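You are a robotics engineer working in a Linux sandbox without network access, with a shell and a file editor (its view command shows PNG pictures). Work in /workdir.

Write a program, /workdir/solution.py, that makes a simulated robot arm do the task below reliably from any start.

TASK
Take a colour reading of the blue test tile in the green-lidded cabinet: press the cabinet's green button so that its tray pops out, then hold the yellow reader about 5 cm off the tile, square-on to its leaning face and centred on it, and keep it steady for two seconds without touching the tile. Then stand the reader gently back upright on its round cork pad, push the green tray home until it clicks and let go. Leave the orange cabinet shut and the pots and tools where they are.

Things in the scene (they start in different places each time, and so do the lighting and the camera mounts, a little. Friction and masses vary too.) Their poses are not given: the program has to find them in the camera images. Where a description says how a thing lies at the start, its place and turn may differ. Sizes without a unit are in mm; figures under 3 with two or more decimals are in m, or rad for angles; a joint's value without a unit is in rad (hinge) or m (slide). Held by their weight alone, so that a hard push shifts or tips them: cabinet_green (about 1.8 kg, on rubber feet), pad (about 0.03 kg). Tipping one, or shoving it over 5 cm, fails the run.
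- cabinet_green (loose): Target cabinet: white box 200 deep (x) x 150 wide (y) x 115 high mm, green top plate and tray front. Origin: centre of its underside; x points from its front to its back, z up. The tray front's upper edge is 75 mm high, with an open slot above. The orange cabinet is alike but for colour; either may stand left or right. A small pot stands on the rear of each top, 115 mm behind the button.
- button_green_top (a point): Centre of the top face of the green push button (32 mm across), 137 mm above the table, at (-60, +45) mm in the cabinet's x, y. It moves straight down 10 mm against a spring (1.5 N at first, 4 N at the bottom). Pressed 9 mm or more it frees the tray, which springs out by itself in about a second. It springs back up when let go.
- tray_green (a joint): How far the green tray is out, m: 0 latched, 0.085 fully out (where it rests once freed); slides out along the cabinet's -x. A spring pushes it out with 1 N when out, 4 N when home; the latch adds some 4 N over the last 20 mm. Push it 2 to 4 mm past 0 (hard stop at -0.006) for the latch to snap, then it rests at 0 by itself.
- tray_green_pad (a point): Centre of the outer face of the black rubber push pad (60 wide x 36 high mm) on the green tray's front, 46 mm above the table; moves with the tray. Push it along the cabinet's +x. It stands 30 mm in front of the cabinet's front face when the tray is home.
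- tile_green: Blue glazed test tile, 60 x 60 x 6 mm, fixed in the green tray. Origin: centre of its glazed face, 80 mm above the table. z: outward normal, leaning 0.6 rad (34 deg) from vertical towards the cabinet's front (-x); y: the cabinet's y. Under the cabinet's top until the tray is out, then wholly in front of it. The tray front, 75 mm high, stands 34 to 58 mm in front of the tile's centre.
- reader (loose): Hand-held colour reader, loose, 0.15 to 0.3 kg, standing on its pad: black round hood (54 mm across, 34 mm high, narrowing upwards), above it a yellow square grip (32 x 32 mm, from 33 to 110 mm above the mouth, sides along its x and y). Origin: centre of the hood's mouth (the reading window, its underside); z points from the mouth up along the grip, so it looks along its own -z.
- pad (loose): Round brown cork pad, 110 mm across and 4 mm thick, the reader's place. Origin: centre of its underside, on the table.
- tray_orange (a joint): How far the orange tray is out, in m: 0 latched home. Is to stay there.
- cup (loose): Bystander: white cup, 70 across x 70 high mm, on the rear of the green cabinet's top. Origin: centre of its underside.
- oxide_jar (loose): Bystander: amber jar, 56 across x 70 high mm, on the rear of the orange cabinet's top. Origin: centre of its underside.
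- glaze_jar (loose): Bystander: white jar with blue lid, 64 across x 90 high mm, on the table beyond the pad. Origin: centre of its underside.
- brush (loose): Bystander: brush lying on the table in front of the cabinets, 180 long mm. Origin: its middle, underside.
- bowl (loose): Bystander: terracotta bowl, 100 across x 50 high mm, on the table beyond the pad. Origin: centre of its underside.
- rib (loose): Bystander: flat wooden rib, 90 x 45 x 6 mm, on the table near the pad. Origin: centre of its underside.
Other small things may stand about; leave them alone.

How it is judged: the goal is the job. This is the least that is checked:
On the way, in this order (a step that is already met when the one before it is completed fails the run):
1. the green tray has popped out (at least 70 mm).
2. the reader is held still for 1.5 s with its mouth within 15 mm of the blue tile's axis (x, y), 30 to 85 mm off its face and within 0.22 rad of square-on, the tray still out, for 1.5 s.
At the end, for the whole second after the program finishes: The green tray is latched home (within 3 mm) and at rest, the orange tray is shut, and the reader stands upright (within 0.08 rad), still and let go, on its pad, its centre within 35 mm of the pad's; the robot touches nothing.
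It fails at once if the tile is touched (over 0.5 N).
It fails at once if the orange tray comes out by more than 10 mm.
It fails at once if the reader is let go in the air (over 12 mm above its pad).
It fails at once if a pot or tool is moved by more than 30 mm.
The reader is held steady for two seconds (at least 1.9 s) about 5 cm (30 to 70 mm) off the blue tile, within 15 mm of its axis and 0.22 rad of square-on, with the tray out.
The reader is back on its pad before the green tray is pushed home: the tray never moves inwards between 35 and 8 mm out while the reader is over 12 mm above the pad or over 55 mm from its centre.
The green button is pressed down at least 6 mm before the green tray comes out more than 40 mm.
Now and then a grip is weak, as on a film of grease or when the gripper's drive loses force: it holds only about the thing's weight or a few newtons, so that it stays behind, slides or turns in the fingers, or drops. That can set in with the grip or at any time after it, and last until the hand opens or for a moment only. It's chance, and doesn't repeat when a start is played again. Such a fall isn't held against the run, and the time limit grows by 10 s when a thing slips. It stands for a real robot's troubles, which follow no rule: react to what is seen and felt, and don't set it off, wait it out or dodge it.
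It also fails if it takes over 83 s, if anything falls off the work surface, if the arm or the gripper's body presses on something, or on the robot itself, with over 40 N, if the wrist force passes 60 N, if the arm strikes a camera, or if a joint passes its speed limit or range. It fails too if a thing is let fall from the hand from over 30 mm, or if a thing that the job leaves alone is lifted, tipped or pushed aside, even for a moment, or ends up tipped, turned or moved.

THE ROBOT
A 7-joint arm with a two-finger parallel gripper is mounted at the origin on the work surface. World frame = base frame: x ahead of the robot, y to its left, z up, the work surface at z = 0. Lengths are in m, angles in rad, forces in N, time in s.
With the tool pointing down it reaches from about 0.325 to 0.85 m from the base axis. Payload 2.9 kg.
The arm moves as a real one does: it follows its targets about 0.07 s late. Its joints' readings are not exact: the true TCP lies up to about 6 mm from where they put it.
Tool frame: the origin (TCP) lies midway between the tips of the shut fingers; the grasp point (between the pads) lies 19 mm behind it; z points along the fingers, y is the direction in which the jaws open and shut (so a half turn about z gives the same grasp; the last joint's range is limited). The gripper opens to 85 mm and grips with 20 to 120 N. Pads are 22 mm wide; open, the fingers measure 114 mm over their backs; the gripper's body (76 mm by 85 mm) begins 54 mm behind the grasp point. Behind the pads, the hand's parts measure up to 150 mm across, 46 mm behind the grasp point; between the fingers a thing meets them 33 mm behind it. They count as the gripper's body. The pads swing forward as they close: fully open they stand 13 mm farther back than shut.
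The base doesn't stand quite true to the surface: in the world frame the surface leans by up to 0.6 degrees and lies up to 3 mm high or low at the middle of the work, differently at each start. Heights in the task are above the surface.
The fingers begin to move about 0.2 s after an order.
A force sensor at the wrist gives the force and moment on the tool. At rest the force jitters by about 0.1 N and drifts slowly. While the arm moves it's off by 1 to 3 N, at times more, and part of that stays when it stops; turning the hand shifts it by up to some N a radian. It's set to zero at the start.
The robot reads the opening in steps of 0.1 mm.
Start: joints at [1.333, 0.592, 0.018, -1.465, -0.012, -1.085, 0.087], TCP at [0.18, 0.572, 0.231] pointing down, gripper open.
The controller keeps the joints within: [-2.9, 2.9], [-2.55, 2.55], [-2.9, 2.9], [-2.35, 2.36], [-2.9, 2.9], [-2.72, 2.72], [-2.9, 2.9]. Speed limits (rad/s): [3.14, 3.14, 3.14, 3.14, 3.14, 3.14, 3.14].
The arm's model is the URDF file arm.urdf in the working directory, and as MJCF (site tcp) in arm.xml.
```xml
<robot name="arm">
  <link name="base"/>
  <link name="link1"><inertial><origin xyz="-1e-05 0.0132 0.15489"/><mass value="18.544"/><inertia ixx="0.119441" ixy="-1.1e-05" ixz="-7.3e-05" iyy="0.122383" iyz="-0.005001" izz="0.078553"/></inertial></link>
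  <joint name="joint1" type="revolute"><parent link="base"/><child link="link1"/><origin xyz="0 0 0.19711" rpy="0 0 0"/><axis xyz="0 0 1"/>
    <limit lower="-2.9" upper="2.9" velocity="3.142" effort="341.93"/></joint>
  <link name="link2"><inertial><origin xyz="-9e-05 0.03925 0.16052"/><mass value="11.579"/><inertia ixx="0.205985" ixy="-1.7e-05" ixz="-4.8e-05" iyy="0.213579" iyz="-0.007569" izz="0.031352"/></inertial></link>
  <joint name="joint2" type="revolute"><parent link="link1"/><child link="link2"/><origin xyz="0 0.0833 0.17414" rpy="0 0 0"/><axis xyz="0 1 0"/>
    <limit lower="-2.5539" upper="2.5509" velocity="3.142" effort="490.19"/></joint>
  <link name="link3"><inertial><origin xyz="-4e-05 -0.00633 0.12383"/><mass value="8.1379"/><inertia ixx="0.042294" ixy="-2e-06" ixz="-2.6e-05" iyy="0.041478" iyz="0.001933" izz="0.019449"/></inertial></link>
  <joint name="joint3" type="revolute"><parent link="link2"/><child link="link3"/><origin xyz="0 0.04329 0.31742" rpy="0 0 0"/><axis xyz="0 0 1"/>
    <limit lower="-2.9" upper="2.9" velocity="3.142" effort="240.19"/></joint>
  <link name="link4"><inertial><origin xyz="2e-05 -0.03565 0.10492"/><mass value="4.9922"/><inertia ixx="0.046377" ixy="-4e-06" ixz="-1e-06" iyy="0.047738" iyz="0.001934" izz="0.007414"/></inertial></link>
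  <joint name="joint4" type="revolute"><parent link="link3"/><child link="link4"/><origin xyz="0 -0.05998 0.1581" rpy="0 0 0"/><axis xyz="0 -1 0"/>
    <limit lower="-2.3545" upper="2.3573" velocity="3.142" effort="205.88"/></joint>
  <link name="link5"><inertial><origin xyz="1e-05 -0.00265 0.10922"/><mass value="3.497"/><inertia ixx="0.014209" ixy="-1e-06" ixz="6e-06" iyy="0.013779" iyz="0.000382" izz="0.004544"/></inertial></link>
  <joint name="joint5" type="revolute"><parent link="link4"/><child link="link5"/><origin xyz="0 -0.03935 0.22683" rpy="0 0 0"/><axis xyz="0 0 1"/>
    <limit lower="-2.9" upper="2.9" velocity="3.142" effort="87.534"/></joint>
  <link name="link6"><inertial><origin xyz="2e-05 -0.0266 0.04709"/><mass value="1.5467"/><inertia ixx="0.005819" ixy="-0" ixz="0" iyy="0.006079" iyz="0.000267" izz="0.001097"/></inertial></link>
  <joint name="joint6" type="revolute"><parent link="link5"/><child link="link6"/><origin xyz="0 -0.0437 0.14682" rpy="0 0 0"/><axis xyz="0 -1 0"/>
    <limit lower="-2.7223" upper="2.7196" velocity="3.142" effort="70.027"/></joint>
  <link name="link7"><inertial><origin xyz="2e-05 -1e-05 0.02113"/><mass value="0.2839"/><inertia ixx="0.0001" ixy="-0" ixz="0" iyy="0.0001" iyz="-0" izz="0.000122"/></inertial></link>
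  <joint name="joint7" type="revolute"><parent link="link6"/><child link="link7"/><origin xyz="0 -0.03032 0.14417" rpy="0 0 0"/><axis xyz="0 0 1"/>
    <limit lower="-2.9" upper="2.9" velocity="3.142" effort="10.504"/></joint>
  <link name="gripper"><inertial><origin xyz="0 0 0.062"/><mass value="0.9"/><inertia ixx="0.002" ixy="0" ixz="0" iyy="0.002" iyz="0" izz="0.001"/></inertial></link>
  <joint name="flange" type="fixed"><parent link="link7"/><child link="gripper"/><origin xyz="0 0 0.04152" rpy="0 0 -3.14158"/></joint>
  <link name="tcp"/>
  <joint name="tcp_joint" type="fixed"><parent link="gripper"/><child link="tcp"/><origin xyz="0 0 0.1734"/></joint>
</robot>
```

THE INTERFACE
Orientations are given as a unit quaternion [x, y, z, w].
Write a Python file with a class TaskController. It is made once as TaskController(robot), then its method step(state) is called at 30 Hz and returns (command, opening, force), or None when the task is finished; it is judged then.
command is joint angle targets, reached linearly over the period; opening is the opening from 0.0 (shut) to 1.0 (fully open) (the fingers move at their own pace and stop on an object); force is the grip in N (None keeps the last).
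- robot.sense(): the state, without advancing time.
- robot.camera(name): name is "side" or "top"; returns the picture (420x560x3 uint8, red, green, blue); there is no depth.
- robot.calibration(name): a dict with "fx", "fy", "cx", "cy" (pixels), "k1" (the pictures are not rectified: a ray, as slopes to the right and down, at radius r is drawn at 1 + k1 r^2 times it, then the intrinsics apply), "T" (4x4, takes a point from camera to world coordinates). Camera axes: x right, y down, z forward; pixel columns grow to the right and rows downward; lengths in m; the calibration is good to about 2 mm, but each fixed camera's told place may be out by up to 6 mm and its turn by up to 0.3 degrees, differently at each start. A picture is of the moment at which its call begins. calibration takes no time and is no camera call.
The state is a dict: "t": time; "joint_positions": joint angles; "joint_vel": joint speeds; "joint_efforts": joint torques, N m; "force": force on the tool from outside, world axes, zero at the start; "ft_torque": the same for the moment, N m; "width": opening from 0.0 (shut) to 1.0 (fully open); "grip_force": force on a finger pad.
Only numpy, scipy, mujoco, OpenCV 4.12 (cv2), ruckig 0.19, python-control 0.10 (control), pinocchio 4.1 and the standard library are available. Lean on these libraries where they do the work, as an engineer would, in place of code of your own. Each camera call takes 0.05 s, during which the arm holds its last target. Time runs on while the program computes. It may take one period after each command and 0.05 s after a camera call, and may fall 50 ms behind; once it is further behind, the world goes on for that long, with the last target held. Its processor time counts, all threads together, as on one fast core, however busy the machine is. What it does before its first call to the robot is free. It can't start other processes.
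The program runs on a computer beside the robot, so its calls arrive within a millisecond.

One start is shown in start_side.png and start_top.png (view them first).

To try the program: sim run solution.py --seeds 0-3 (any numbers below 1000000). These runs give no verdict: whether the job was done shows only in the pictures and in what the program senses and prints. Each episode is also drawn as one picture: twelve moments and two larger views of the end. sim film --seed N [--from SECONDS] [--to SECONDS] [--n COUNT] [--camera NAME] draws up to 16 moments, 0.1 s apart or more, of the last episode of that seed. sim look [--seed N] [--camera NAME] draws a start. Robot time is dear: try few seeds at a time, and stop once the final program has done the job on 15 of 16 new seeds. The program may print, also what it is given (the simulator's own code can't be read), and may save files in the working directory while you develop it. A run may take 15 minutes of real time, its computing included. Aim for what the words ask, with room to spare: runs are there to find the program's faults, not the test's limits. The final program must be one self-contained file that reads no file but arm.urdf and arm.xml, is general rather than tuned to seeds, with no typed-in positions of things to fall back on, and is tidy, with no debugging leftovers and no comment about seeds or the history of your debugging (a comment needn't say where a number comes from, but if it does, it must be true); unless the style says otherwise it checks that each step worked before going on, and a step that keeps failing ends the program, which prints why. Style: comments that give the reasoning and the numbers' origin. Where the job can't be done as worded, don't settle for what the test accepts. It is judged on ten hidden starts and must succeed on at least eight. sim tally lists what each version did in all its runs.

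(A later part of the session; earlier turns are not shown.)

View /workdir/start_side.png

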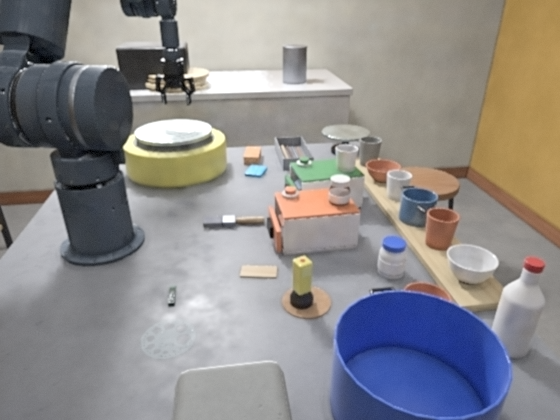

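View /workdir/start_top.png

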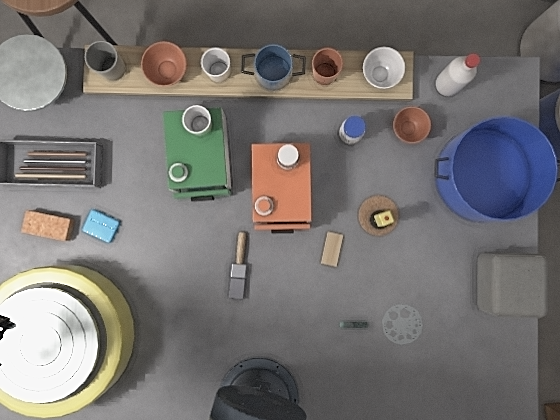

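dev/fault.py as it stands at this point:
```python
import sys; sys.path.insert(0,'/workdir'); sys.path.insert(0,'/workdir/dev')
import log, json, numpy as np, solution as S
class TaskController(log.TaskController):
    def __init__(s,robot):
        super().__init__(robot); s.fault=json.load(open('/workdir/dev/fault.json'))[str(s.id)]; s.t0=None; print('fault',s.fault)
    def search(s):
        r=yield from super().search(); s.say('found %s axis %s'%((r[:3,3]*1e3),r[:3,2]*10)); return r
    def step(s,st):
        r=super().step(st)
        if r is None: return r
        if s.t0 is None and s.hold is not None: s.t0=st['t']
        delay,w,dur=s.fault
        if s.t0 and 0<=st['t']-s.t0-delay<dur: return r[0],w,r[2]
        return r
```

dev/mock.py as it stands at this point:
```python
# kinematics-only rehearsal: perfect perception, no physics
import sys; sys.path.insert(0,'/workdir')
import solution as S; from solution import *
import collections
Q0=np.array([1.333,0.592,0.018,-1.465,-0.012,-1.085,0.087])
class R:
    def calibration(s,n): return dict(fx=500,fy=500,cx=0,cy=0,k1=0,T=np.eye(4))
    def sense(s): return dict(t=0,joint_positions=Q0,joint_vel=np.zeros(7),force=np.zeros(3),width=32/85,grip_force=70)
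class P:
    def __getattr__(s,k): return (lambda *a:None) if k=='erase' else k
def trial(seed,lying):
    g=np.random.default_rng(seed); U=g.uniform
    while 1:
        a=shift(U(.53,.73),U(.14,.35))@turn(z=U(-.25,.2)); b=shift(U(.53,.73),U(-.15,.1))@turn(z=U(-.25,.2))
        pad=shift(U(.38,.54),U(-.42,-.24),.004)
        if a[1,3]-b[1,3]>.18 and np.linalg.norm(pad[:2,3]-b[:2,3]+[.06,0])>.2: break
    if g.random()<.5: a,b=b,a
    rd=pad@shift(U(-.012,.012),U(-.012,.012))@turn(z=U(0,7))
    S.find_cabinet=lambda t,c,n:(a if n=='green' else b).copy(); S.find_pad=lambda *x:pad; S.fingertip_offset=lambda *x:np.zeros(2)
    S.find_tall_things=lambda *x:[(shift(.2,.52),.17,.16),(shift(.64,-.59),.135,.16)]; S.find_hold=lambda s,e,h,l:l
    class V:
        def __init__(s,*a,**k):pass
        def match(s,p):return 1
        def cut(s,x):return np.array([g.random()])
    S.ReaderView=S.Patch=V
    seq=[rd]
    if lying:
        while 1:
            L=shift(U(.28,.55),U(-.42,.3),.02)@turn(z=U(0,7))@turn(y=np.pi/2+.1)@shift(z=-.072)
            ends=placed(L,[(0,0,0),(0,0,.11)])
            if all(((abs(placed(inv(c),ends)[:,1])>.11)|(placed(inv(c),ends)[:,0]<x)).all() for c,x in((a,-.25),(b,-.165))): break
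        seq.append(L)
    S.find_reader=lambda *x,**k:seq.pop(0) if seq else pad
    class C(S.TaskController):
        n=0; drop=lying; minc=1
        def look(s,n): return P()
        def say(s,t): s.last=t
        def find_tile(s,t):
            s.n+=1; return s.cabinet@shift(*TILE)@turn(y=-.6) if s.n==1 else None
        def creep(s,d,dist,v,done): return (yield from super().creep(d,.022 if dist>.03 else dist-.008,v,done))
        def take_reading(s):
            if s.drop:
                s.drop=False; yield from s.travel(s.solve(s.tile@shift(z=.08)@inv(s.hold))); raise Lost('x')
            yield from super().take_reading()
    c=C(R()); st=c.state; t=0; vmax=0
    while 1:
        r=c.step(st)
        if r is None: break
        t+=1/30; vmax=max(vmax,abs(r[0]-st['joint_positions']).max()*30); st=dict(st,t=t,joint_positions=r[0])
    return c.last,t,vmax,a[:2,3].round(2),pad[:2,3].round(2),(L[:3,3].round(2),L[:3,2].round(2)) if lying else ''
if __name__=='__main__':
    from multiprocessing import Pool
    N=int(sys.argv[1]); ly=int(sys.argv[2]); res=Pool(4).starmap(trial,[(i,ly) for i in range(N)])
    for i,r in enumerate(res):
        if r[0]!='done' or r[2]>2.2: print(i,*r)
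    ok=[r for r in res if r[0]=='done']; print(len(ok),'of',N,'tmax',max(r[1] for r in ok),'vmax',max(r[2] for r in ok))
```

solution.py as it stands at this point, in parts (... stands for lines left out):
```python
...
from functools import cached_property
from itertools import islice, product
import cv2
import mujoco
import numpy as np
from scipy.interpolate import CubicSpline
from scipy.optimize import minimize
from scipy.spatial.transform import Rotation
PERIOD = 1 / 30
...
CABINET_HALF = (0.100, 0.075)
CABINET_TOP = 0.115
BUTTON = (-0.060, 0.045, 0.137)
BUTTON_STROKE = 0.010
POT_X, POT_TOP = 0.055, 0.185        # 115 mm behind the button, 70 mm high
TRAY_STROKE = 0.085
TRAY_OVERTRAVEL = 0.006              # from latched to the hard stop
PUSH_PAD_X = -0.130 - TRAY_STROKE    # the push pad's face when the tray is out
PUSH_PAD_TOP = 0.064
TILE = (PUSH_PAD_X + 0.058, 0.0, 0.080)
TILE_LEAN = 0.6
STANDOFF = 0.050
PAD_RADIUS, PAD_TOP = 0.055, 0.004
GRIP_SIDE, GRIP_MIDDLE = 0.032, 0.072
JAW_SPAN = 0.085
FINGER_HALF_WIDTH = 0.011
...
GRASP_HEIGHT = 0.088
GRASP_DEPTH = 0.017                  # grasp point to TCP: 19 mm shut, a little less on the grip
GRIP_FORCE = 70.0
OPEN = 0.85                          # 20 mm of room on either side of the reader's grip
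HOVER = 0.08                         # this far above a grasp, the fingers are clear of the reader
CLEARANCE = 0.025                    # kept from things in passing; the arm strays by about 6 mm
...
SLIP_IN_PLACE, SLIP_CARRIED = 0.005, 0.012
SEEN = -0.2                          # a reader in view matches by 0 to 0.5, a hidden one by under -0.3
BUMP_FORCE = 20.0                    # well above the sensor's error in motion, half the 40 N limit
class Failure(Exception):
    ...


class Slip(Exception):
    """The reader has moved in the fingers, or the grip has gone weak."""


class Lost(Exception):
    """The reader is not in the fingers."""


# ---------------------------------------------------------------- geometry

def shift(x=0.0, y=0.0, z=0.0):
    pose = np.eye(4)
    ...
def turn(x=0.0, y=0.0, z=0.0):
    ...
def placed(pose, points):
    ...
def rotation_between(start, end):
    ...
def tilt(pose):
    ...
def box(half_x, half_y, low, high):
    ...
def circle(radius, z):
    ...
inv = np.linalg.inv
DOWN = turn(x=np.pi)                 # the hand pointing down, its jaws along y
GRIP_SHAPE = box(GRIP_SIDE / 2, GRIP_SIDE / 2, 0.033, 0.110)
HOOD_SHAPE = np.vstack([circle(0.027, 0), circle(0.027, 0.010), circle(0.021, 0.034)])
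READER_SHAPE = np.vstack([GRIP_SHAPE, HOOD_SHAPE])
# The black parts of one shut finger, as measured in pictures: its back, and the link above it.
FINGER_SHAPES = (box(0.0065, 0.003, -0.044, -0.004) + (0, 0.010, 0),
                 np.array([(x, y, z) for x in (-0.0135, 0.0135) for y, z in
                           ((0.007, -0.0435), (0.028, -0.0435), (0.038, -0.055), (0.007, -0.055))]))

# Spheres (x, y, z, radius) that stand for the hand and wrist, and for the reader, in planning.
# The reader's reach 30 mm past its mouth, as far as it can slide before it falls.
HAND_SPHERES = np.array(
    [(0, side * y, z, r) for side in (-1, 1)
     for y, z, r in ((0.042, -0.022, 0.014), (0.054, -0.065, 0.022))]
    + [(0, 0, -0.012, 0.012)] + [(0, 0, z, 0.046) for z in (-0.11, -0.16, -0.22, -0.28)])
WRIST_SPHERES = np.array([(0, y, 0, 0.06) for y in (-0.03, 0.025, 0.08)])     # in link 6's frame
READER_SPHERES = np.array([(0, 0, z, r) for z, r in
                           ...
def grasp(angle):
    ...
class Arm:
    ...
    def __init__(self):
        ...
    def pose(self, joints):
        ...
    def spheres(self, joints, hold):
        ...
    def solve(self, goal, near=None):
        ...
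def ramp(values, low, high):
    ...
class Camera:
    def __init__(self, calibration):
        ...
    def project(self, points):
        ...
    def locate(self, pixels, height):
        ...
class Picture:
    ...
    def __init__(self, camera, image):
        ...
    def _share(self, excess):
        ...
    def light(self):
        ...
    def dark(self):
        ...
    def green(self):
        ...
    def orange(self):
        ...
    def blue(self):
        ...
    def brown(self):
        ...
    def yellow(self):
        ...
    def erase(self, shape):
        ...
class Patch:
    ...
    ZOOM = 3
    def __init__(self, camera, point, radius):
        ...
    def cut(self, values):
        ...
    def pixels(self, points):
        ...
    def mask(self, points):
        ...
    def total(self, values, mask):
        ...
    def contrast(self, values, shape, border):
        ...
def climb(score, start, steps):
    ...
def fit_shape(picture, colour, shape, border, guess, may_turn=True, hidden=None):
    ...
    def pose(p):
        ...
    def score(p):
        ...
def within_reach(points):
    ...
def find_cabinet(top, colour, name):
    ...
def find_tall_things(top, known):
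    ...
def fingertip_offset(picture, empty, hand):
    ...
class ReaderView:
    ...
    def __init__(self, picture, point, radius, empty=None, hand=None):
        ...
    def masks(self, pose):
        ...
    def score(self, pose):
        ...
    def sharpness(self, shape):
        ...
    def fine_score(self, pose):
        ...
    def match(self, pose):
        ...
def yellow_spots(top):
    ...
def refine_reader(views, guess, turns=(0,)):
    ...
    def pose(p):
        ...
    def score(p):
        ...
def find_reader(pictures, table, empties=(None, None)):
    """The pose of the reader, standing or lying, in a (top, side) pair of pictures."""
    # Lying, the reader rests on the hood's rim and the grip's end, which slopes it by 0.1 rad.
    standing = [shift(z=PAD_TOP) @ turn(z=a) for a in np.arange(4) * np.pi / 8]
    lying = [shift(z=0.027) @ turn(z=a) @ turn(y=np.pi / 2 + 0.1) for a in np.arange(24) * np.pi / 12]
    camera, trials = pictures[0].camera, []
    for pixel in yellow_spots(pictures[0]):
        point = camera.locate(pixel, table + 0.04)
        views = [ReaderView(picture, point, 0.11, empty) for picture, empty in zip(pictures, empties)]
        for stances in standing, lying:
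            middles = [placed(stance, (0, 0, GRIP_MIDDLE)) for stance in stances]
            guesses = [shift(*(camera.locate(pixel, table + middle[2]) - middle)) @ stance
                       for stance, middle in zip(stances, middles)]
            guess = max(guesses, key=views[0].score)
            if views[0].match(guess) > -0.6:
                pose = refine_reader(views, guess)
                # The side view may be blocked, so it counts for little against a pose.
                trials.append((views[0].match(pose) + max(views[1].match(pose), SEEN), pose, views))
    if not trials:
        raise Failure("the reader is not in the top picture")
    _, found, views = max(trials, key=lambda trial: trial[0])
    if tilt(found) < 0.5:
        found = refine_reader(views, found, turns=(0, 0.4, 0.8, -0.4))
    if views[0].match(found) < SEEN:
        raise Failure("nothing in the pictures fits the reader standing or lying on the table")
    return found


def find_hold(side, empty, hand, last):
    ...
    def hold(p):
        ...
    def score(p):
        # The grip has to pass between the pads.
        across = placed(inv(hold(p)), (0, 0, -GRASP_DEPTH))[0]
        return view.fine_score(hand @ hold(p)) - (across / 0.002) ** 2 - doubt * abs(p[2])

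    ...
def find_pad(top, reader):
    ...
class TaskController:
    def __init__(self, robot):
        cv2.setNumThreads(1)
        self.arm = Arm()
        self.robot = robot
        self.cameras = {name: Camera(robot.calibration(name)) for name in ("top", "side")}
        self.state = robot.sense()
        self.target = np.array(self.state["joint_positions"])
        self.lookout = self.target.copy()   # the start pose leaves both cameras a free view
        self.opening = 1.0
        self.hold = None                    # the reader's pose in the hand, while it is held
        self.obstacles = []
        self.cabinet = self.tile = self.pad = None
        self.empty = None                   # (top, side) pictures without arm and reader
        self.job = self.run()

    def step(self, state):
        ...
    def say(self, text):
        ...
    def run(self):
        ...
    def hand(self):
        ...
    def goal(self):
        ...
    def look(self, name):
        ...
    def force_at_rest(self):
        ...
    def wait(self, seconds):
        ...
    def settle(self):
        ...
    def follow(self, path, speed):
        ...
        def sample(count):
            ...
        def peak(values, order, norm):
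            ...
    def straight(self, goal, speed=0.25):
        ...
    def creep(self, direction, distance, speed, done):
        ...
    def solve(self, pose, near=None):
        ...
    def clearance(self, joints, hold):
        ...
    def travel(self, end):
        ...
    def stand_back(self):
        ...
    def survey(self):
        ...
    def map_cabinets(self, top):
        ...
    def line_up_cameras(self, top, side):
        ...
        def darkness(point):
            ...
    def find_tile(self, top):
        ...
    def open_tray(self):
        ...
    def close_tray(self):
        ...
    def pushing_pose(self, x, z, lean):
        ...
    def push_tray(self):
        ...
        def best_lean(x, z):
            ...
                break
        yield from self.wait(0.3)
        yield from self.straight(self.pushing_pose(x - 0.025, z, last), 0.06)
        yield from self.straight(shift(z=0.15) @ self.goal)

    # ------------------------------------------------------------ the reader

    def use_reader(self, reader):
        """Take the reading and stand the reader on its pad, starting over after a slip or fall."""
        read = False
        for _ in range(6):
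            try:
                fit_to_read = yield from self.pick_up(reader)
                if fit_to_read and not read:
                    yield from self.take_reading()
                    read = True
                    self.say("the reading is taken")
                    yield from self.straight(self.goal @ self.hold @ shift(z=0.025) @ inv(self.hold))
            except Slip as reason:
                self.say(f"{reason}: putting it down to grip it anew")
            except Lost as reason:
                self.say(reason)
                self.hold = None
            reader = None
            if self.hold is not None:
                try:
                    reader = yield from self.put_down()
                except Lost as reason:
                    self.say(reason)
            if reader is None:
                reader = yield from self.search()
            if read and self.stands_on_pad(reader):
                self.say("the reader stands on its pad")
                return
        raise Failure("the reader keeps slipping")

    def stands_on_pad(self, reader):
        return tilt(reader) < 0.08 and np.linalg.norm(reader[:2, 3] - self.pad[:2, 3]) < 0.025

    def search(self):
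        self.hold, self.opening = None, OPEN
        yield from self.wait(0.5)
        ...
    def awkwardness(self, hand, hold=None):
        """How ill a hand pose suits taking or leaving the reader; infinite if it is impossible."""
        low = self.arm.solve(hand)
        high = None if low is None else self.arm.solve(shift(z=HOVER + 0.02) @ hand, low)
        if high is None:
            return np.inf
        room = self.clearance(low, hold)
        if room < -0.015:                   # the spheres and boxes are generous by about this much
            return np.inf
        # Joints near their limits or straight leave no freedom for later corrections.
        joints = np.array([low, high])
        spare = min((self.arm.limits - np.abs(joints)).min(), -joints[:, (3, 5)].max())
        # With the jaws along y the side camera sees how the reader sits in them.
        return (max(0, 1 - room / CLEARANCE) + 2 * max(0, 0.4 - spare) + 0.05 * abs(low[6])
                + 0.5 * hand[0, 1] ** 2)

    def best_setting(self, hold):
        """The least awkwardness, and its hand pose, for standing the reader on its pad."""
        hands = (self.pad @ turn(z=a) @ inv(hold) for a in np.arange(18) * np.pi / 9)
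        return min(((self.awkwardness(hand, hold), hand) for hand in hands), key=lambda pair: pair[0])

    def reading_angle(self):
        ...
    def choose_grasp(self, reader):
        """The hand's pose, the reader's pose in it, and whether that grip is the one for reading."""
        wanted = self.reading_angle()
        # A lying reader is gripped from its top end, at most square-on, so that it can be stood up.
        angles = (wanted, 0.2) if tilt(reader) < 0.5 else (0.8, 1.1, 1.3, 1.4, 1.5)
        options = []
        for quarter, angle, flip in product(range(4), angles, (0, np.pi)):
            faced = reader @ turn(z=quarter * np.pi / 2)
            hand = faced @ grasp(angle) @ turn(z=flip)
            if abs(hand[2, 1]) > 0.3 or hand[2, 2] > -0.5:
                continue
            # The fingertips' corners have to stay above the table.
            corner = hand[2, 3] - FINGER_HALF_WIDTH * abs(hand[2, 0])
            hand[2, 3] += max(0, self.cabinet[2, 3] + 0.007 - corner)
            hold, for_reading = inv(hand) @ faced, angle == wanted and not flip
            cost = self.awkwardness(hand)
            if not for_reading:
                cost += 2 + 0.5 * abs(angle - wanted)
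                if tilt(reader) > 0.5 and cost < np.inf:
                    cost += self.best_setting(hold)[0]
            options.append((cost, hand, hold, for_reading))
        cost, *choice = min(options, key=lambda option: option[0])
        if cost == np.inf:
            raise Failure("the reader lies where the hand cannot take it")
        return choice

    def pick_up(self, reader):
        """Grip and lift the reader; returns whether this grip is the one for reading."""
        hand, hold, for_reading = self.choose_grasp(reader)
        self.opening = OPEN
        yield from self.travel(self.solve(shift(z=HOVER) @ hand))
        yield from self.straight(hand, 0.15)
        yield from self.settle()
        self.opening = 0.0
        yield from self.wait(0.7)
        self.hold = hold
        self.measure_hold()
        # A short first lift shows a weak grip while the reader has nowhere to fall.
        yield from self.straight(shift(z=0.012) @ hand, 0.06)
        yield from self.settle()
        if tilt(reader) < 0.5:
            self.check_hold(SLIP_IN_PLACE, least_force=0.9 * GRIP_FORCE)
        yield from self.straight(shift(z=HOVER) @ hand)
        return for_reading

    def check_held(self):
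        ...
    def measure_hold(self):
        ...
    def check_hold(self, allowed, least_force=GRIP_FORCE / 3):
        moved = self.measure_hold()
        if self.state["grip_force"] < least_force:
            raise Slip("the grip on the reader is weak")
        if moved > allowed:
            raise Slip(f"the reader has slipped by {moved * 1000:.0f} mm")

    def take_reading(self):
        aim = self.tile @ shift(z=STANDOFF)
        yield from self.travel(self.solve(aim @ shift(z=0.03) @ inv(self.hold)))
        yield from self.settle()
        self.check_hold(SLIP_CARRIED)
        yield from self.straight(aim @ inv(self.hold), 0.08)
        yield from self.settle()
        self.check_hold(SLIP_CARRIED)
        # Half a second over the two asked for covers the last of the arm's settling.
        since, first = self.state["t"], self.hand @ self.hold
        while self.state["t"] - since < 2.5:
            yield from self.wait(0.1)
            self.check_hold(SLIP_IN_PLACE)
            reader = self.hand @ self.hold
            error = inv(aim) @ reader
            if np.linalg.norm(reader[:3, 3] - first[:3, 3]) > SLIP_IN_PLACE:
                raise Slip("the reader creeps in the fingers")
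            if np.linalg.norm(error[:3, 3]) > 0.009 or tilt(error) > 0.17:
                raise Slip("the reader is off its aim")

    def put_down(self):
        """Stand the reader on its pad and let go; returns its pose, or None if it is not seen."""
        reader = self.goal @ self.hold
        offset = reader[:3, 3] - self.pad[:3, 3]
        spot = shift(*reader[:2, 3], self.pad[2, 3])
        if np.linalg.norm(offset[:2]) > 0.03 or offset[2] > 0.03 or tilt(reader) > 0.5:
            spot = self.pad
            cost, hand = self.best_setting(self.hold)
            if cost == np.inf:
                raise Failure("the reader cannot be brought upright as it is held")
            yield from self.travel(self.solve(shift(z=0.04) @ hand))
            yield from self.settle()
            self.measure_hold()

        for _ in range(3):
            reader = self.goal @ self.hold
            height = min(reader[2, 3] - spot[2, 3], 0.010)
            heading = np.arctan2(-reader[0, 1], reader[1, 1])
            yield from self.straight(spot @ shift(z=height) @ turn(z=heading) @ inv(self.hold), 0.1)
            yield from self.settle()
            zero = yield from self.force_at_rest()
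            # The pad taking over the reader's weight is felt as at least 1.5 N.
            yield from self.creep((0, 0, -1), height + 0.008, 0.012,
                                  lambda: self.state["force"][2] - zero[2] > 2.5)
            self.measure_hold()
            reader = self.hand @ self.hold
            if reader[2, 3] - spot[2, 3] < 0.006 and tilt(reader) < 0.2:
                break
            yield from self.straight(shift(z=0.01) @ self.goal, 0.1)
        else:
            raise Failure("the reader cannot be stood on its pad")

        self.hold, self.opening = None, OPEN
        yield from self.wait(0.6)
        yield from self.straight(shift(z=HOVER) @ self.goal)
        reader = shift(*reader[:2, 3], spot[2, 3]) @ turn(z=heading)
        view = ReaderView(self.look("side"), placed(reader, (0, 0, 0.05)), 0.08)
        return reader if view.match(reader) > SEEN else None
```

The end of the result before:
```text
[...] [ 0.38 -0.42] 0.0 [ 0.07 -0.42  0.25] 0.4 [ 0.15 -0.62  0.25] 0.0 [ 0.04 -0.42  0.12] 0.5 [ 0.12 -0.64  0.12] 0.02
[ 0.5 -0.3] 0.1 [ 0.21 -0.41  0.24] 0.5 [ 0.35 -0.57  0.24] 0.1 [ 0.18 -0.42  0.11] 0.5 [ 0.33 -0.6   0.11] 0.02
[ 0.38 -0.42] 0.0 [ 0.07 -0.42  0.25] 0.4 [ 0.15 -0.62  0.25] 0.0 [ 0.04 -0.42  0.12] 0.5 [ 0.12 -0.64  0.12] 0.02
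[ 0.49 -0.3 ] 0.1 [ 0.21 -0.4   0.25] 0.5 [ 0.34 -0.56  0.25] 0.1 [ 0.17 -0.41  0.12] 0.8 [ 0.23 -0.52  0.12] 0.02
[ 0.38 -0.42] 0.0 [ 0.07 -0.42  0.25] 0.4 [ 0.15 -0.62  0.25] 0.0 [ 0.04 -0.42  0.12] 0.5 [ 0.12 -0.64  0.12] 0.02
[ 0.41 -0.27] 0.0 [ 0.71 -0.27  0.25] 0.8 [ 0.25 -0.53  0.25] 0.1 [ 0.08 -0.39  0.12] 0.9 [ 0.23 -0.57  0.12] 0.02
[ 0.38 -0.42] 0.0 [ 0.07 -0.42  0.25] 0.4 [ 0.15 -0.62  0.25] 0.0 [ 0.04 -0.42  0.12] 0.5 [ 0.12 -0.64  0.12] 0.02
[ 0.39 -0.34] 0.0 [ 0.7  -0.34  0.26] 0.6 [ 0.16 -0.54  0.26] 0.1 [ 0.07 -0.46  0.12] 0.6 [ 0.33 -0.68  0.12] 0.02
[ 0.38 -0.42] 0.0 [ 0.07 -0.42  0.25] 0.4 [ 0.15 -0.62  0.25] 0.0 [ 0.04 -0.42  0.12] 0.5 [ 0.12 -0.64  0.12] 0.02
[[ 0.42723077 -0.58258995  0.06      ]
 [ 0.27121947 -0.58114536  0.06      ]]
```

```bash
cd /workdir; python3 - <<'E'
s=open('/workdir/solution.py').read()
def rep(a,b):
    global s
    assert s.count(a)==1,a
    s=s.replace(a,b)
rep('''        # With the jaws along y the side camera sees how the reader sits in them.
        return (max(0, 1 - room / CLEARANCE) + 2 * max(0, 0.4 - spare) + 0.05 * abs(low[6])
                + 0.5 * hand[0, 1] ** 2)
''','''        # The side camera looks along y. It sees how the reader sits in jaws that lie along y,
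        # and nothing past a wrist that points that way.
        unseen = 0.5 * hand[0, 1] ** 2 + 3 * max(0, hand[1, 2] - 0.55)
        return max(0, 1 - room / CLEARANCE) + 2 * max(0, 0.4 - spare) + 0.05 * abs(low[6]) + unseen
''')
rep("np.arange(18) * np.pi / 9","np.arange(36) * np.pi / 18")
open('/workdir/solution.py','w').write(s)
E
echo '{"40645":[2.8,0.6,0.4],"40752":[6.5,0.6,0.6],"40789":[6.5,0.7,0.6],"41003":[9.9,0.7,0.6]}' > dev/fault.json; sim run dev/fault.py --seeds 1,2,4,5
```

```text
seed 1: ran (55.69 s, 1.41 s of it while the program computed)
  peaks (forces smoothed over 0.04 s; joint_speed as a share of its limit): {'wrist_N': 18.23, 'joint_speed': 0.57}
  printed:
    id 41003
    fault [9.9, 0.7, 0.6]
    offsets {'top': array([-5.7,  1. ]), 'side': array([1.7, 0. ])}
      8.9 s  the tray is out
     13.0 s  hold [53.4 -0.  54.9] ang -0.61 moved 3.8 | pad [ 8.4 -3.  -1.7] 0.01 F [ 1.  -0.1  2.2] g 69
     13.7 s  hold [53.4 -0.  55.7] ang -0.61 moved 0.8 | pad [ 8.2 -3.4  9.7] 0.01 F [-0.1  0.4 -2.6] g 69
     16.9 s  hold [53.9 -0.  53.7] ang -0.62 moved 2.0 | tile [ 1.4  0.2 82.1] 0.01 F [-0.4  0.4 -2.4] g 69
     18.6 s  hold [53.5 -0.  53.8] ang -0.62 moved 0.4 | tile [-0.9  0.2 49.9] 0.01 F [-0.2  0.1 -2.2] g 69
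     19.2 s  hold [53.9 -0.  53. ] ang -0.62 moved 1.5 | tile [ 1.1  0.2 50.3] 0.00 F [ 0.  -0.4 -2.5] g 69
     19.5 s  hold [52.3 -0.  54.4] ang -0.59 moved 1.8 | tile [-0.8  0.1 50. ] 0.03 F [-0.  -0.2 -2.5] g 69
     21.2 s  the reading is taken
     25.0 s  the reader is not in the fingers
     28.3 s  found [ 497.9 -176.2   26.3] axis [10. -0. -1.]
     32.6 s  hold [-66.6   0.   37.9] ang 0.87 moved 14.0 | pad [  3.9 122.7   9. ] 1.45 F [0.1 0.5 4. ] g 70
     37.5 s  hold [-72.    0.   35.3] ang 1.04 moved 6.0 | pad [-4.8 -2.2 37.3] 0.17 F [-0.1  0.1 -2.5] g 75
     40.5 s  hold [-74.8   0.   35.7] ang 1.05 moved 2.8 | pad [-0.3  0.7 -5.5] 0.00 F [-2.9 -0.3  4.6] g 76
     41.8 s  the reader stands on its pad
     53.8 s  the tray is latched
     53.8 s  done
seed 2: ran (67.91 s, 1.44 s of it while the program computed)
  peaks (forces smoothed over 0.04 s; joint_speed as a share of its limit): {'wrist_N': 22.14, 'joint_speed': 0.57}
  printed:
    id 40645
    fault [2.8, 0.6, 0.4]
    offsets {'top': array([-2.3, -3.7]), 'side': array([ 0.3, -2. ])}
      9.1 s  the tray is out
     13.0 s  hold [56.9  0.  54. ] ang -0.62 moved 7.4 | pad [ 3.2  2.5 -2.9] 0.01 F [ 1.  -0.8  1.6] g 68
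     13.6 s  hold [56.  0. 55.] ang -0.61 moved 1.4 | pad [3.2 1.4 8.8] 0.02 F [ 0.  -0.2 -2.1] g 69
     17.1 s  the reader is not in the fingers
     19.0 s  found [386.4 252.7  24.4] axis [-6.1  7.9 -1. ]
     23.4 s  hold [104.3  -0.   -1.7] ang -1.45 moved 17.9 | tile [-92.5 -21.    0.1] 1.20 F [-0.6  0.8  7.8] g 69
     30.5 s  hold [86.7 -0.   0.5] ang -1.46 moved 17.7 | pad [ 5.   0.1 57.2] 0.01 F [-0.4  0.4 -2.9] g 69
     33.2 s  hold [89.2 -0.  -1.1] ang -1.50 moved 2.9 | pad [-1.4  0.2 -8.2] 0.03 F [-1.1 -0.3  0. ] g 69
     38.2 s  hold [53.4 -0.  60.1] ang -0.63 moved 5.8 | pad [-1.4 -0.2 -5.7] 0.02 F [ 2.6 -0.4  7.3] g 69
     39.1 s  hold [54.2 -0.  61.2] ang -0.63 moved 1.4 | pad [-1.5  0.2  4.1] 0.03 F [-0.   0.3 -2.5] g 69
     42.8 s  hold [50.5 -0.  62.3] ang -0.62 moved 3.9 | tile [-4.  -0.8 81.3] 0.01 F [-0.5  0.2 -2.5] g 69
     43.8 s  hold [48.3 -0.  61.6] ang -0.59 moved 2.3 | tile [-2.2  0.1 51.4] 0.04 F [ 0.3  0.2 -1.9] g 69
     44.9 s  hold [44.8 -0.  63.5] ang -0.53 moved 2.5 | tile [-6.  -0.1 51.7] 0.09 F [-0.2 -0.1 -2.4] g 69
     46.4 s  the reading is taken
     50.9 s  hold [50.6 -0.  59.2] ang -0.61 moved 5.4 | pad [ 6.1  0.3 41.4] 0.05 F [ 0.1 -0.1 -2.6] g 69
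     53.6 s  hold [51.5 -0.  59.8] ang -0.61 moved 1.1 | pad [ 0.3 -0.9 -4.5] 0.00 F [1.1 0.9 3.6] g 70
     54.9 s  the reader stands on its pad
     66.1 s  the tray is latched
     66.1 s  done
seed 4: ran (54.76 s, 0.89 s of it while the program computed)
  peaks (forces smoothed over 0.04 s; joint_speed as a share of its limit): {'wrist_N': 21.55, 'joint_speed': 0.57}
  printed:
    id 40752
    fault [6.5, 0.6, 0.6]
    offsets {'top': array([-1.3,  0.3]), 'side': array([-0.7, -1. ])}
      8.7 s  the tray is out
     12.5 s  hold [52.5 -0.  56.9] ang -0.62 moved 3.1 | pad [ 7.5 10.4 -2.8] 0.02 F [2.3 1.  3.5] g 70
     13.3 s  hold [58.4 -0.  66.1] ang -0.61 moved 11.0 | pad [ 7.  10.7 -2.5] 0.01 F [ 0.9  1.  -0.8] g 11
     13.3 s  the grip on the reader is weak: putting it down to grip it anew
     14.6 s  hold [58.8 -0.  63. ] ang -0.63 moved 3.2 | pad [ 6.9 10.8 -3.1] 0.01 F [1.1 0.3 1.3] g 11
     18.1 s  hold [51.2 -0.  58.3] ang -0.61 moved 3.0 | pad [ 7.  11.7 -3.2] 0.01 F [0.6 0.2 2.3] g 69
     19.4 s  hold [61.9 -0.  70.9] ang -0.60 moved 16.5 | pad [ 7.5 10.8 -7.8] 0.00 F [0.2 0.3 0.1] g 0
     19.4 s  the grip on the reader is weak: putting it down to grip it anew
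     21.1 s  hold [61.1 -0.  71.2] ang -0.61 moved 0.9 | pad [ 8.1 10.3 -4.9] 0.01 F [ 0.5  0.7 13.1] g 69
     24.6 s  hold [52.2  0.  58.3] ang -0.61 moved 3.7 | pad [ 8.5 10.6 -4. ] 0.01 F [1.2 1.1 2.6] g 69
     25.3 s  hold [52.7  0.  58.6] ang -0.62 moved 0.6 | pad [9.  9.7 7. ] 0.02 F [ 0.2  0.5 -2.9] g 69
     29.1 s  hold [50.3  0.  56.1] ang -0.61 moved 3.5 | tile [-0.6 -0.7 83.5] 0.02 F [ 0.1  0.9 -2.5] g 69
     30.6 s  hold [49.1  0.  57.1] ang -0.58 moved 1.5 | tile [-1.9  0.1 49.3] 0.03 F [ 0.1  0.5 -2.7] g 69
     30.7 s  hold [47.7  0.  57.8] ang -0.56 moved 1.6 | tile [-3.7 -0.1 49.5] 0.04 F [ 0.3  0.9 -2.5] g 69
     33.1 s  the reading is taken
     37.8 s  hold [52.6  0.  56.9] ang -0.63 moved 4.9 | pad [ 5.3  0.6 38.5] 0.07 F [ 0.4  0.6 -2.7] g 69
     40.2 s  hold [53.9  0.  56.9] ang -0.63 moved 1.3 | pad [ 0.6 -0.9 -3.1] 0.00 F [1.  0.9 2.9] g 70
     41.5 s  the reader stands on its pad
     53.0 s  the tray is latched
     53.0 s  done
seed 5: ran (26.37 s, 0.66 s of it while the program computed)
  peaks (forces smoothed over 0.04 s; joint_speed as a share of its limit): {'wrist_N': 19.7, 'joint_speed': 0.49}
  printed:
    id 40789
    fault [6.5, 0.7, 0.6]
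    offsets {'top': array([-1.7, -1. ]), 'side': array([-0.7, -2.7])}
      8.3 s  the tray is out
     12.4 s  hold [51.8 -0.  55.8] ang -0.59 moved 2.2 | pad [ 2.4 -6.5 -1.4] 0.01 F [ 0.8 -0.3  3.8] g 69
     13.3 s  hold [51.9 -0.  56.7] ang -0.59 moved 0.9 | pad [ 1.8 -6.   9. ] 0.01 F [ 1.  -0.4 -2. ] g 69
     16.2 s  hold [53.2 -0.  55.6] ang -0.61 moved 1.7 | tile [ 2.  -0.6 80.8] 0.02 F [ 0.5 -0.4 -1.9] g 69
     17.8 s  hold [52.9 -0.  56. ] ang -0.59 moved 0.5 | tile [-0.1  0.2 49.5] 0.01 F [ 0.7 -0.  -2. ] g 69
     19.2 s  the grip on the reader is weak: putting it down to grip it anew
     21.6 s  the reader is not in the fingers
     24.9 s  found [380.1 -10.7  21.9] axis [-9.8  1.4 -1. ]
     24.9 s  giving up: the reader lies where the hand cannot take it
seed 1 drawn, picture: /workdir/pics/film_28_1.png
seed 2 drawn, picture: /workdir/pics/film_28_2.png
seed 4 drawn, picture: /workdir/pics/film_28_4.png
seed 5 drawn, picture: /workdir/pics/film_28_5.png
4 run
```

```bash
cd /workdir; python3 - <<'E'
s=open('/workdir/solution.py').read()
def rep(a,b):
    global s
    assert s.count(a)==1,a
    s=s.replace(a,b)
rep('''# Spheres (x''','''# Lying, the reader rests on the hood's rim and the grip's end, which slopes it by 0.1 rad.
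LYING = shift(z=0.027) @ turn(y=-np.pi / 2 - 0.1)

# Spheres (x''')
rep('''    # Lying, the reader rests on the hood's rim and the grip's end, which slopes it by 0.1 rad.
    standing''','''    standing''')
rep("[shift(z=0.027) @ turn(z=a) @ turn(y=np.pi / 2 + 0.1) for a","[turn(z=a) @ LYING for a")
rep('''        # A lying reader is gripped from its top end, at most square-on, so that it can be stood up.
        angles = (wanted, 0.2) if tilt(reader) < 0.5 else (0.8, 1.1, 1.3, 1.4, 1.5)
''','''        # A lying reader is best gripped from its top end: past square-on it cannot be stood up.
        angles = (wanted, 0.2) if tilt(reader) < 0.5 else (0.8, 1.1, 1.3, 1.45, 1.7, 1.9, 2.1, 2.3)
''')
rep("cost += self.best_setting(hold)[0]","cost += min(self.best_setting(hold)[0], 4)")
rep('''        self.hold = hold
        self.measure_hold()
        # A short first lift shows a weak grip while the reader has nowhere to fall.
        yield from self.straight(shift(z=0.012) @ hand, 0.06)
        yield from self.settle()
        if tilt(reader) < 0.5:
            self.check_hold''','''        self.hold = hold
        if tilt(reader) < 0.5:
            # A short first lift shows a weak grip while the reader has nowhere to fall.
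            self.measure_hold()
            yield from self.straight(shift(z=0.012) @ hand, 0.06)
            yield from self.settle()
            self.check_hold''')
rep('''        # The grip has to pass between the pads.
        across = placed(inv(hold(p)), (0, 0, -GRASP_DEPTH))[0]
        return view.fine_score(hand @ hold(p)) - (across / 0.002) ** 2 - doubt * abs(p[2])
''','''        # The grip has to pass between the pads, and noise alone is not to move it.
        across = placed(inv(hold(p)), (0, 0, -GRASP_DEPTH))[0]
        change = 2000 * np.hypot(p[0], p[1]) + doubt * abs(p[2])
        return view.fine_score(hand @ hold(p)) - (across / 0.002) ** 2 - change
''')
a=s.index('    def use_reader'); b=s.index('    def stands_on_pad')
s=s[:a]+'''    def use_reader(self, reader):
        """Take the reading and stand the reader on its pad, starting over after a slip or fall."""
        for _ in range(6):
            try:
                try:
                    for_reading = yield from self.pick_up(reader)
                    if for_reading and not self.read:
                        yield from self.take_reading()
                except Slip as reason:
                    self.say(f"{reason}: putting it down to grip it anew")
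                reader = yield from self.put_down()
            except Lost as reason:
                self.say(reason)
                reader = yield from self.search()
            if self.read and self.stands_on_pad(reader):
                self.say("the reader stands on its pad")
                return
        raise Failure("the reader keeps slipping")

'''+s[b:]
rep("        self.obstacles = []\n","        self.read = False\n        self.obstacles = []\n")
a=s.index('    def take_reading')
s=s[:a]+'''    def take_reading(self):
        aim = self.tile @ shift(z=STANDOFF)
        # The reader is checked 30 mm short of its aim, where one that has slid cannot touch the tile.
        yield from self.travel(self.solve(aim @ shift(z=0.03) @ inv(self.hold)))
        yield from self.settle()
        self.check_hold(SLIP_CARRIED)
        yield from self.straight(aim @ inv(self.hold), 0.08)
        yield from self.settle()
        try:
            yield from self.hold_steady(aim)
            self.read = True
            self.say("the reading is taken")
        except Slip:
            yield from self.straight(shift(z=0.04) @ self.goal)
            raise
        yield from self.straight(shift(z=0.03) @ self.goal)

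    def hold_steady(self, aim):
        """Keep still for 2.5 s, watching: the extra half second covers the arm's last settling."""
        self.check_hold(SLIP_CARRIED)
        since, first = self.state["t"], self.hand @ self.hold
        while self.state["t"] - since < 2.5:
            yield from self.wait(0.1)
            self.check_hold(SLIP_IN_PLACE)
            reader = self.hand @ self.hold
            error = inv(aim) @ reader
            if np.linalg.norm(reader[:3, 3] - first[:3, 3]) > SLIP_IN_PLACE:
                raise Slip("the reader creeps in the fingers")
            # The task's 15 mm and 0.22 rad, less what the measurement may be out by.
            if np.linalg.norm(error[:3, 3]) > 0.010 or tilt(error) > 0.17:
                raise Slip("the reader is off its aim")

    def touch_down(self, height):
        """Lower the reader from about the given height until the pad takes its weight."""
        yield from self.settle()
        zero = yield from self.force_at_rest()
        yield from self.creep((0, 0, -1), height + 0.010, 0.012,
                              lambda: self.state["force"][2] - zero[2] > 2.5)

    def let_go(self):
        self.hold, self.opening = None, OPEN
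        yield from self.wait(0.6)
        yield from self.straight(shift(z=HOVER) @ self.goal)

    def put_down(self):
        """Stand the reader on its pad and let go; returns its pose."""
        reader = self.goal @ self.hold
        offset = reader[:3, 3] - self.pad[:3, 3]
        # A reader that has hardly left the pad goes straight back down.
        spot = shift(*reader[:2, 3], self.pad[2, 3])
        if np.linalg.norm(offset[:2]) > 0.03 or offset[2] > 0.03 or tilt(reader) > 0.5:
            spot = self.pad
            cost, hand = self.best_setting(self.hold)
            if cost == np.inf:
                return (yield from self.lay_down())
            yield from self.travel(self.solve(shift(z=0.04) @ hand))
            yield from self.settle()
            self.measure_hold()

        for _ in range(3):
            reader = self.goal @ self.hold
            height = np.clip(reader[2, 3] - spot[2, 3], 0, 0.010)
            upright = turn(z=np.arctan2(-reader[0, 1], reader[1, 1]))
            yield from self.straight(spot @ shift(z=height) @ upright @ inv(self.hold), 0.1)
            yield from self.touch_down(height)
            self.measure_hold()
            reader = self.hand @ self.hold
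            if reader[2, 3] - spot[2, 3] < 0.006 and tilt(reader) < 0.2:
                break
            yield from self.straight(shift(z=0.01) @ self.goal, 0.1)
        else:
            raise Failure("the reader cannot be stood on its pad")

        yield from self.let_go()
        reader = shift(*reader[:2, 3], spot[2, 3]) @ upright
        if ReaderView(self.look("side"), placed(reader, (0, 0, 0.05)), 0.08).match(reader) < SEEN:
            raise Lost("the reader is not seen standing where it was left")
        return reader

    def lay_down(self):
        """Lay a reader that cannot be stood up as it is held on its pad, turned for a better grip."""
        self.say("laying the reader down to grip it from its top end")
        lying = [self.pad @ turn(z=a) @ shift(x=0.04) @ LYING for a in np.arange(18) * np.pi / 9]
        reader = min(lying, key=lambda pose: self.awkwardness(pose @ inv(self.hold), self.hold)
                     + self.awkwardness(pose @ grasp(1.1)))
        yield from self.travel(self.solve(shift(z=0.04) @ reader @ inv(self.hold)))
        yield from self.straight(shift(z=0.01) @ reader @ inv(self.hold), 0.1)
        yield from self.touch_down(0.01)
        yield from self.let_go()
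        return reader
'''
rep('''"""The reader is not in the fingers."""''','''"""The reader is not where it should be and has to be looked for."""''')
open('/workdir/solution.py','w').write(s)
E
sed -i 's/L=shift(U(.28,.55)/L=shift(U(.22,.55)/' dev/mock.py
OMP_NUM_THREADS=1 python3 dev/mock.py 100 0; OMP_NUM_THREADS=1 python3 dev/mock.py 200 1 | tail -30
echo '{"40789":[6.5,0.7,0.6],"41003":[6.8,0.7,0.6]}' > dev/fault.json; sim run dev/fault.py --seeds 1,5
```

```text
100 of 100 tmax 36.43333333333383 vmax 1.8036604693877374
6 giving up: the reader lies where the hand cannot take it 17.96666666666672 1.6030870329856117 [ 0.7  -0.12] [ 0.47 -0.36] (array([ 0.47, -0.22,  0.03]), array([ 0.99, -0.02, -0.1 ]))
18 giving up: the reader lies where the hand cannot take it 15.43333333333329 1.6072084809270049 [0.55 0.09] [ 0.48 -0.32] (array([0.23, 0.18, 0.03]), array([-0.  , -0.99, -0.1 ]))
27 giving up: the reader lies where the hand cannot take it 16.733333333333324 1.7665488754032066 [0.59 0.34] [ 0.43 -0.36] (array([0.36, 0.21, 0.03]), array([ 0.97,  0.2 , -0.1 ]))
130 giving up: the reader lies where the hand cannot take it 17.800000000000043 1.7954934314207582 [ 0.69 -0.14] [ 0.48 -0.27] (array([ 0.4 , -0.24,  0.03]), array([ 0.24,  0.96, -0.1 ]))
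133 giving up: there is no free path 20.000000000000153 1.7783056317981296 [0.73 0.25] [ 0.51 -0.26] (array([ 0.29, -0.04,  0.03]), array([-0.02,  0.99, -0.1 ]))
139 giving up: there is no free path 20.733333333333523 1.786518823200452 [0.7 0.3] [ 0.41 -0.37] (array([0.26, 0.08, 0.03]), array([-0.42,  0.9 , -0.1 ]))
148 giving up: the reader lies where the hand cannot take it 16.16666666666663 1.6924550561126974 [0.66 0.26] [ 0.52 -0.38] (array([ 0.61, -0.22,  0.03]), array([-0.93,  0.36, -0.1 ]))
184 giving up: the arm cannot reach [ 0.216 -0.261  0.034] 18.600000000000083 1.761323990523374 [0.67 0.05] [ 0.44 -0.35] (array([ 0.25, -0.34,  0.03]), array([-0.44,  0.89, -0.1 ]))
192 of 200 tmax 68.06666666666537 vmax 1.8051034744984373
seed 1: ran (36.0 s, 0.83 s of it while the program computed)
  peaks (forces smoothed over 0.04 s; joint_speed as a share of its limit): {'wrist_N': 30.55, 'joint_speed': 0.51}
  printed:
    id 41003
    fault [6.8, 0.7, 0.6]
    offsets {'top': array([-5.7,  1. ]), 'side': array([1.7, 0. ])}
      8.9 s  the tray is out
     13.0 s  hold [52.1 -0.  54.8] ang -0.60 moved 2.6 | pad [ 7.6 -3.7 -0.9] 0.00 F [ 1.2 -0.2  2.2] g 68
     13.8 s  hold [52.5 -0.  55.7] ang -0.61 moved 1.0 | pad [ 7.6 -3.9 10.2] 0.01 F [-0.   0.3 -2.6] g 69
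     16.8 s  hold [52.6 -0.  54.6] ang -0.60 moved 1.1 | tile [ 0.8  0.4 81.7] 0.01 F [-0.5  0.3 -2.3] g 69
     18.6 s  hold [52.6 -0.  54.5] ang -0.59 moved 0.1 | tile [-1.2  0.2 49.5] 0.01 F [-0.5  0.1 -2.3] g 69
     20.7 s  the grip on the reader is weak: putting it down to grip it anew
     24.1 s  the reader is not in the fingers
     27.4 s  found [440.2   4.5  26.7] axis [-9.8 -1.8 -1. ]
     34.7 s  giving up: the hand ran into something
seed 5: ran (83.21 s, 2.23 s of it while the program computed)
  peaks (forces smoothed over 0.04 s; joint_speed as a share of its limit): {'wrist_N': 40.14, 'joint_speed': 0.56}
  printed:
    id 40789
    fault [6.5, 0.7, 0.6]
    offsets {'top': array([-1.7, -1. ]), 'side': array([-0.7, -2.7])}
      8.3 s  the tray is out
     12.5 s  hold [51.6 -0.  55.3] ang -0.58 moved 2.0 | pad [ 2.3 -6.4 -0.9] 0.02 F [ 1.8 -0.7  4.7] g 69
     13.4 s  hold [51.7 -0.  56.1] ang -0.59 moved 0.8 | pad [ 2.  -6.1  9.6] 0.01 F [ 0.8 -0.4 -2. ] g 69
     16.3 s  hold [51.9 -0.  56.1] ang -0.59 moved 0.1 | tile [ 0.4 -0.6 80.5] 0.00 F [ 0.7 -0.2 -1.9] g 69
     18.0 s  hold [52.8 -0.  56. ] ang -0.61 moved 0.9 | tile [ 0.5  0.1 49.4] 0.03 F [ 0.6  0.  -1.8] g 69
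     19.8 s  the grip on the reader is weak: putting it down to grip it anew
     22.6 s  the reader is not in the fingers
     25.9 s  found [386.3 -17.   21.8] axis [-9.7  2.3 -1. ]
     31.1 s  laying the reader down to grip it from its top end
     46.7 s  hold [-58.    0.   52.5] ang 0.79 moved 5.1 | pad [ 3.8  2.3 37.3] 0.01 F [-0.2 -0.3 -1.8] g 69
     49.5 s  hold [-58.4   0.   55.2] ang 0.78 moved 2.7 | pad [ 1.5  0.2 -4.2] 0.00 F [-2.2 -0.9  4. ] g 69
     54.4 s  hold [47.7 -0.  63.3] ang -0.60 moved 7.9 | pad [-4.3 -1.9 -5.1] 0.00 F [2.9 0.5 8.1] g 66
     55.2 s  hold [47.8 -0.  63.6] ang -0.60 moved 0.4 | pad [-4.4 -1.8  5.5] 0.00 F [ 0.7 -0.1 -2. ] g 67
     58.9 s  hold [42.9 -0.  61.8] ang -0.59 moved 5.2 | tile [-3.3 -0.2 84.5] 0.01 F [ 0.2  0.  -1.6] g 67
     60.4 s  hold [42.5 -0.  62.3] ang -0.58 moved 0.7 | tile [-1.3  0.  49.3] 0.01 F [ 0.3 -0.1 -1.5] g 67
     63.0 s  the reading is taken
     66.2 s  hold [43.5 -0.  62.2] ang -0.63 moved 0.7 | pad [ 1.4  0.4 39.3] 0.05 F [ 0.4 -0.2 -1.5] g 67
     68.7 s  hold [45.4 -0.  62.6] ang -0.62 moved 1.9 | pad [ 1.  -0.9 -3.4] 0.01 F [0.3 0.  3.1] g 67
     70.0 s  the reader stands on its pad
     81.4 s  the tray is latched
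     81.4 s  done
seed 1 drawn, picture: /workdir/pics/film_30_1.png
seed 5 drawn, picture: /workdir/pics/film_30_5.png
2 run
```

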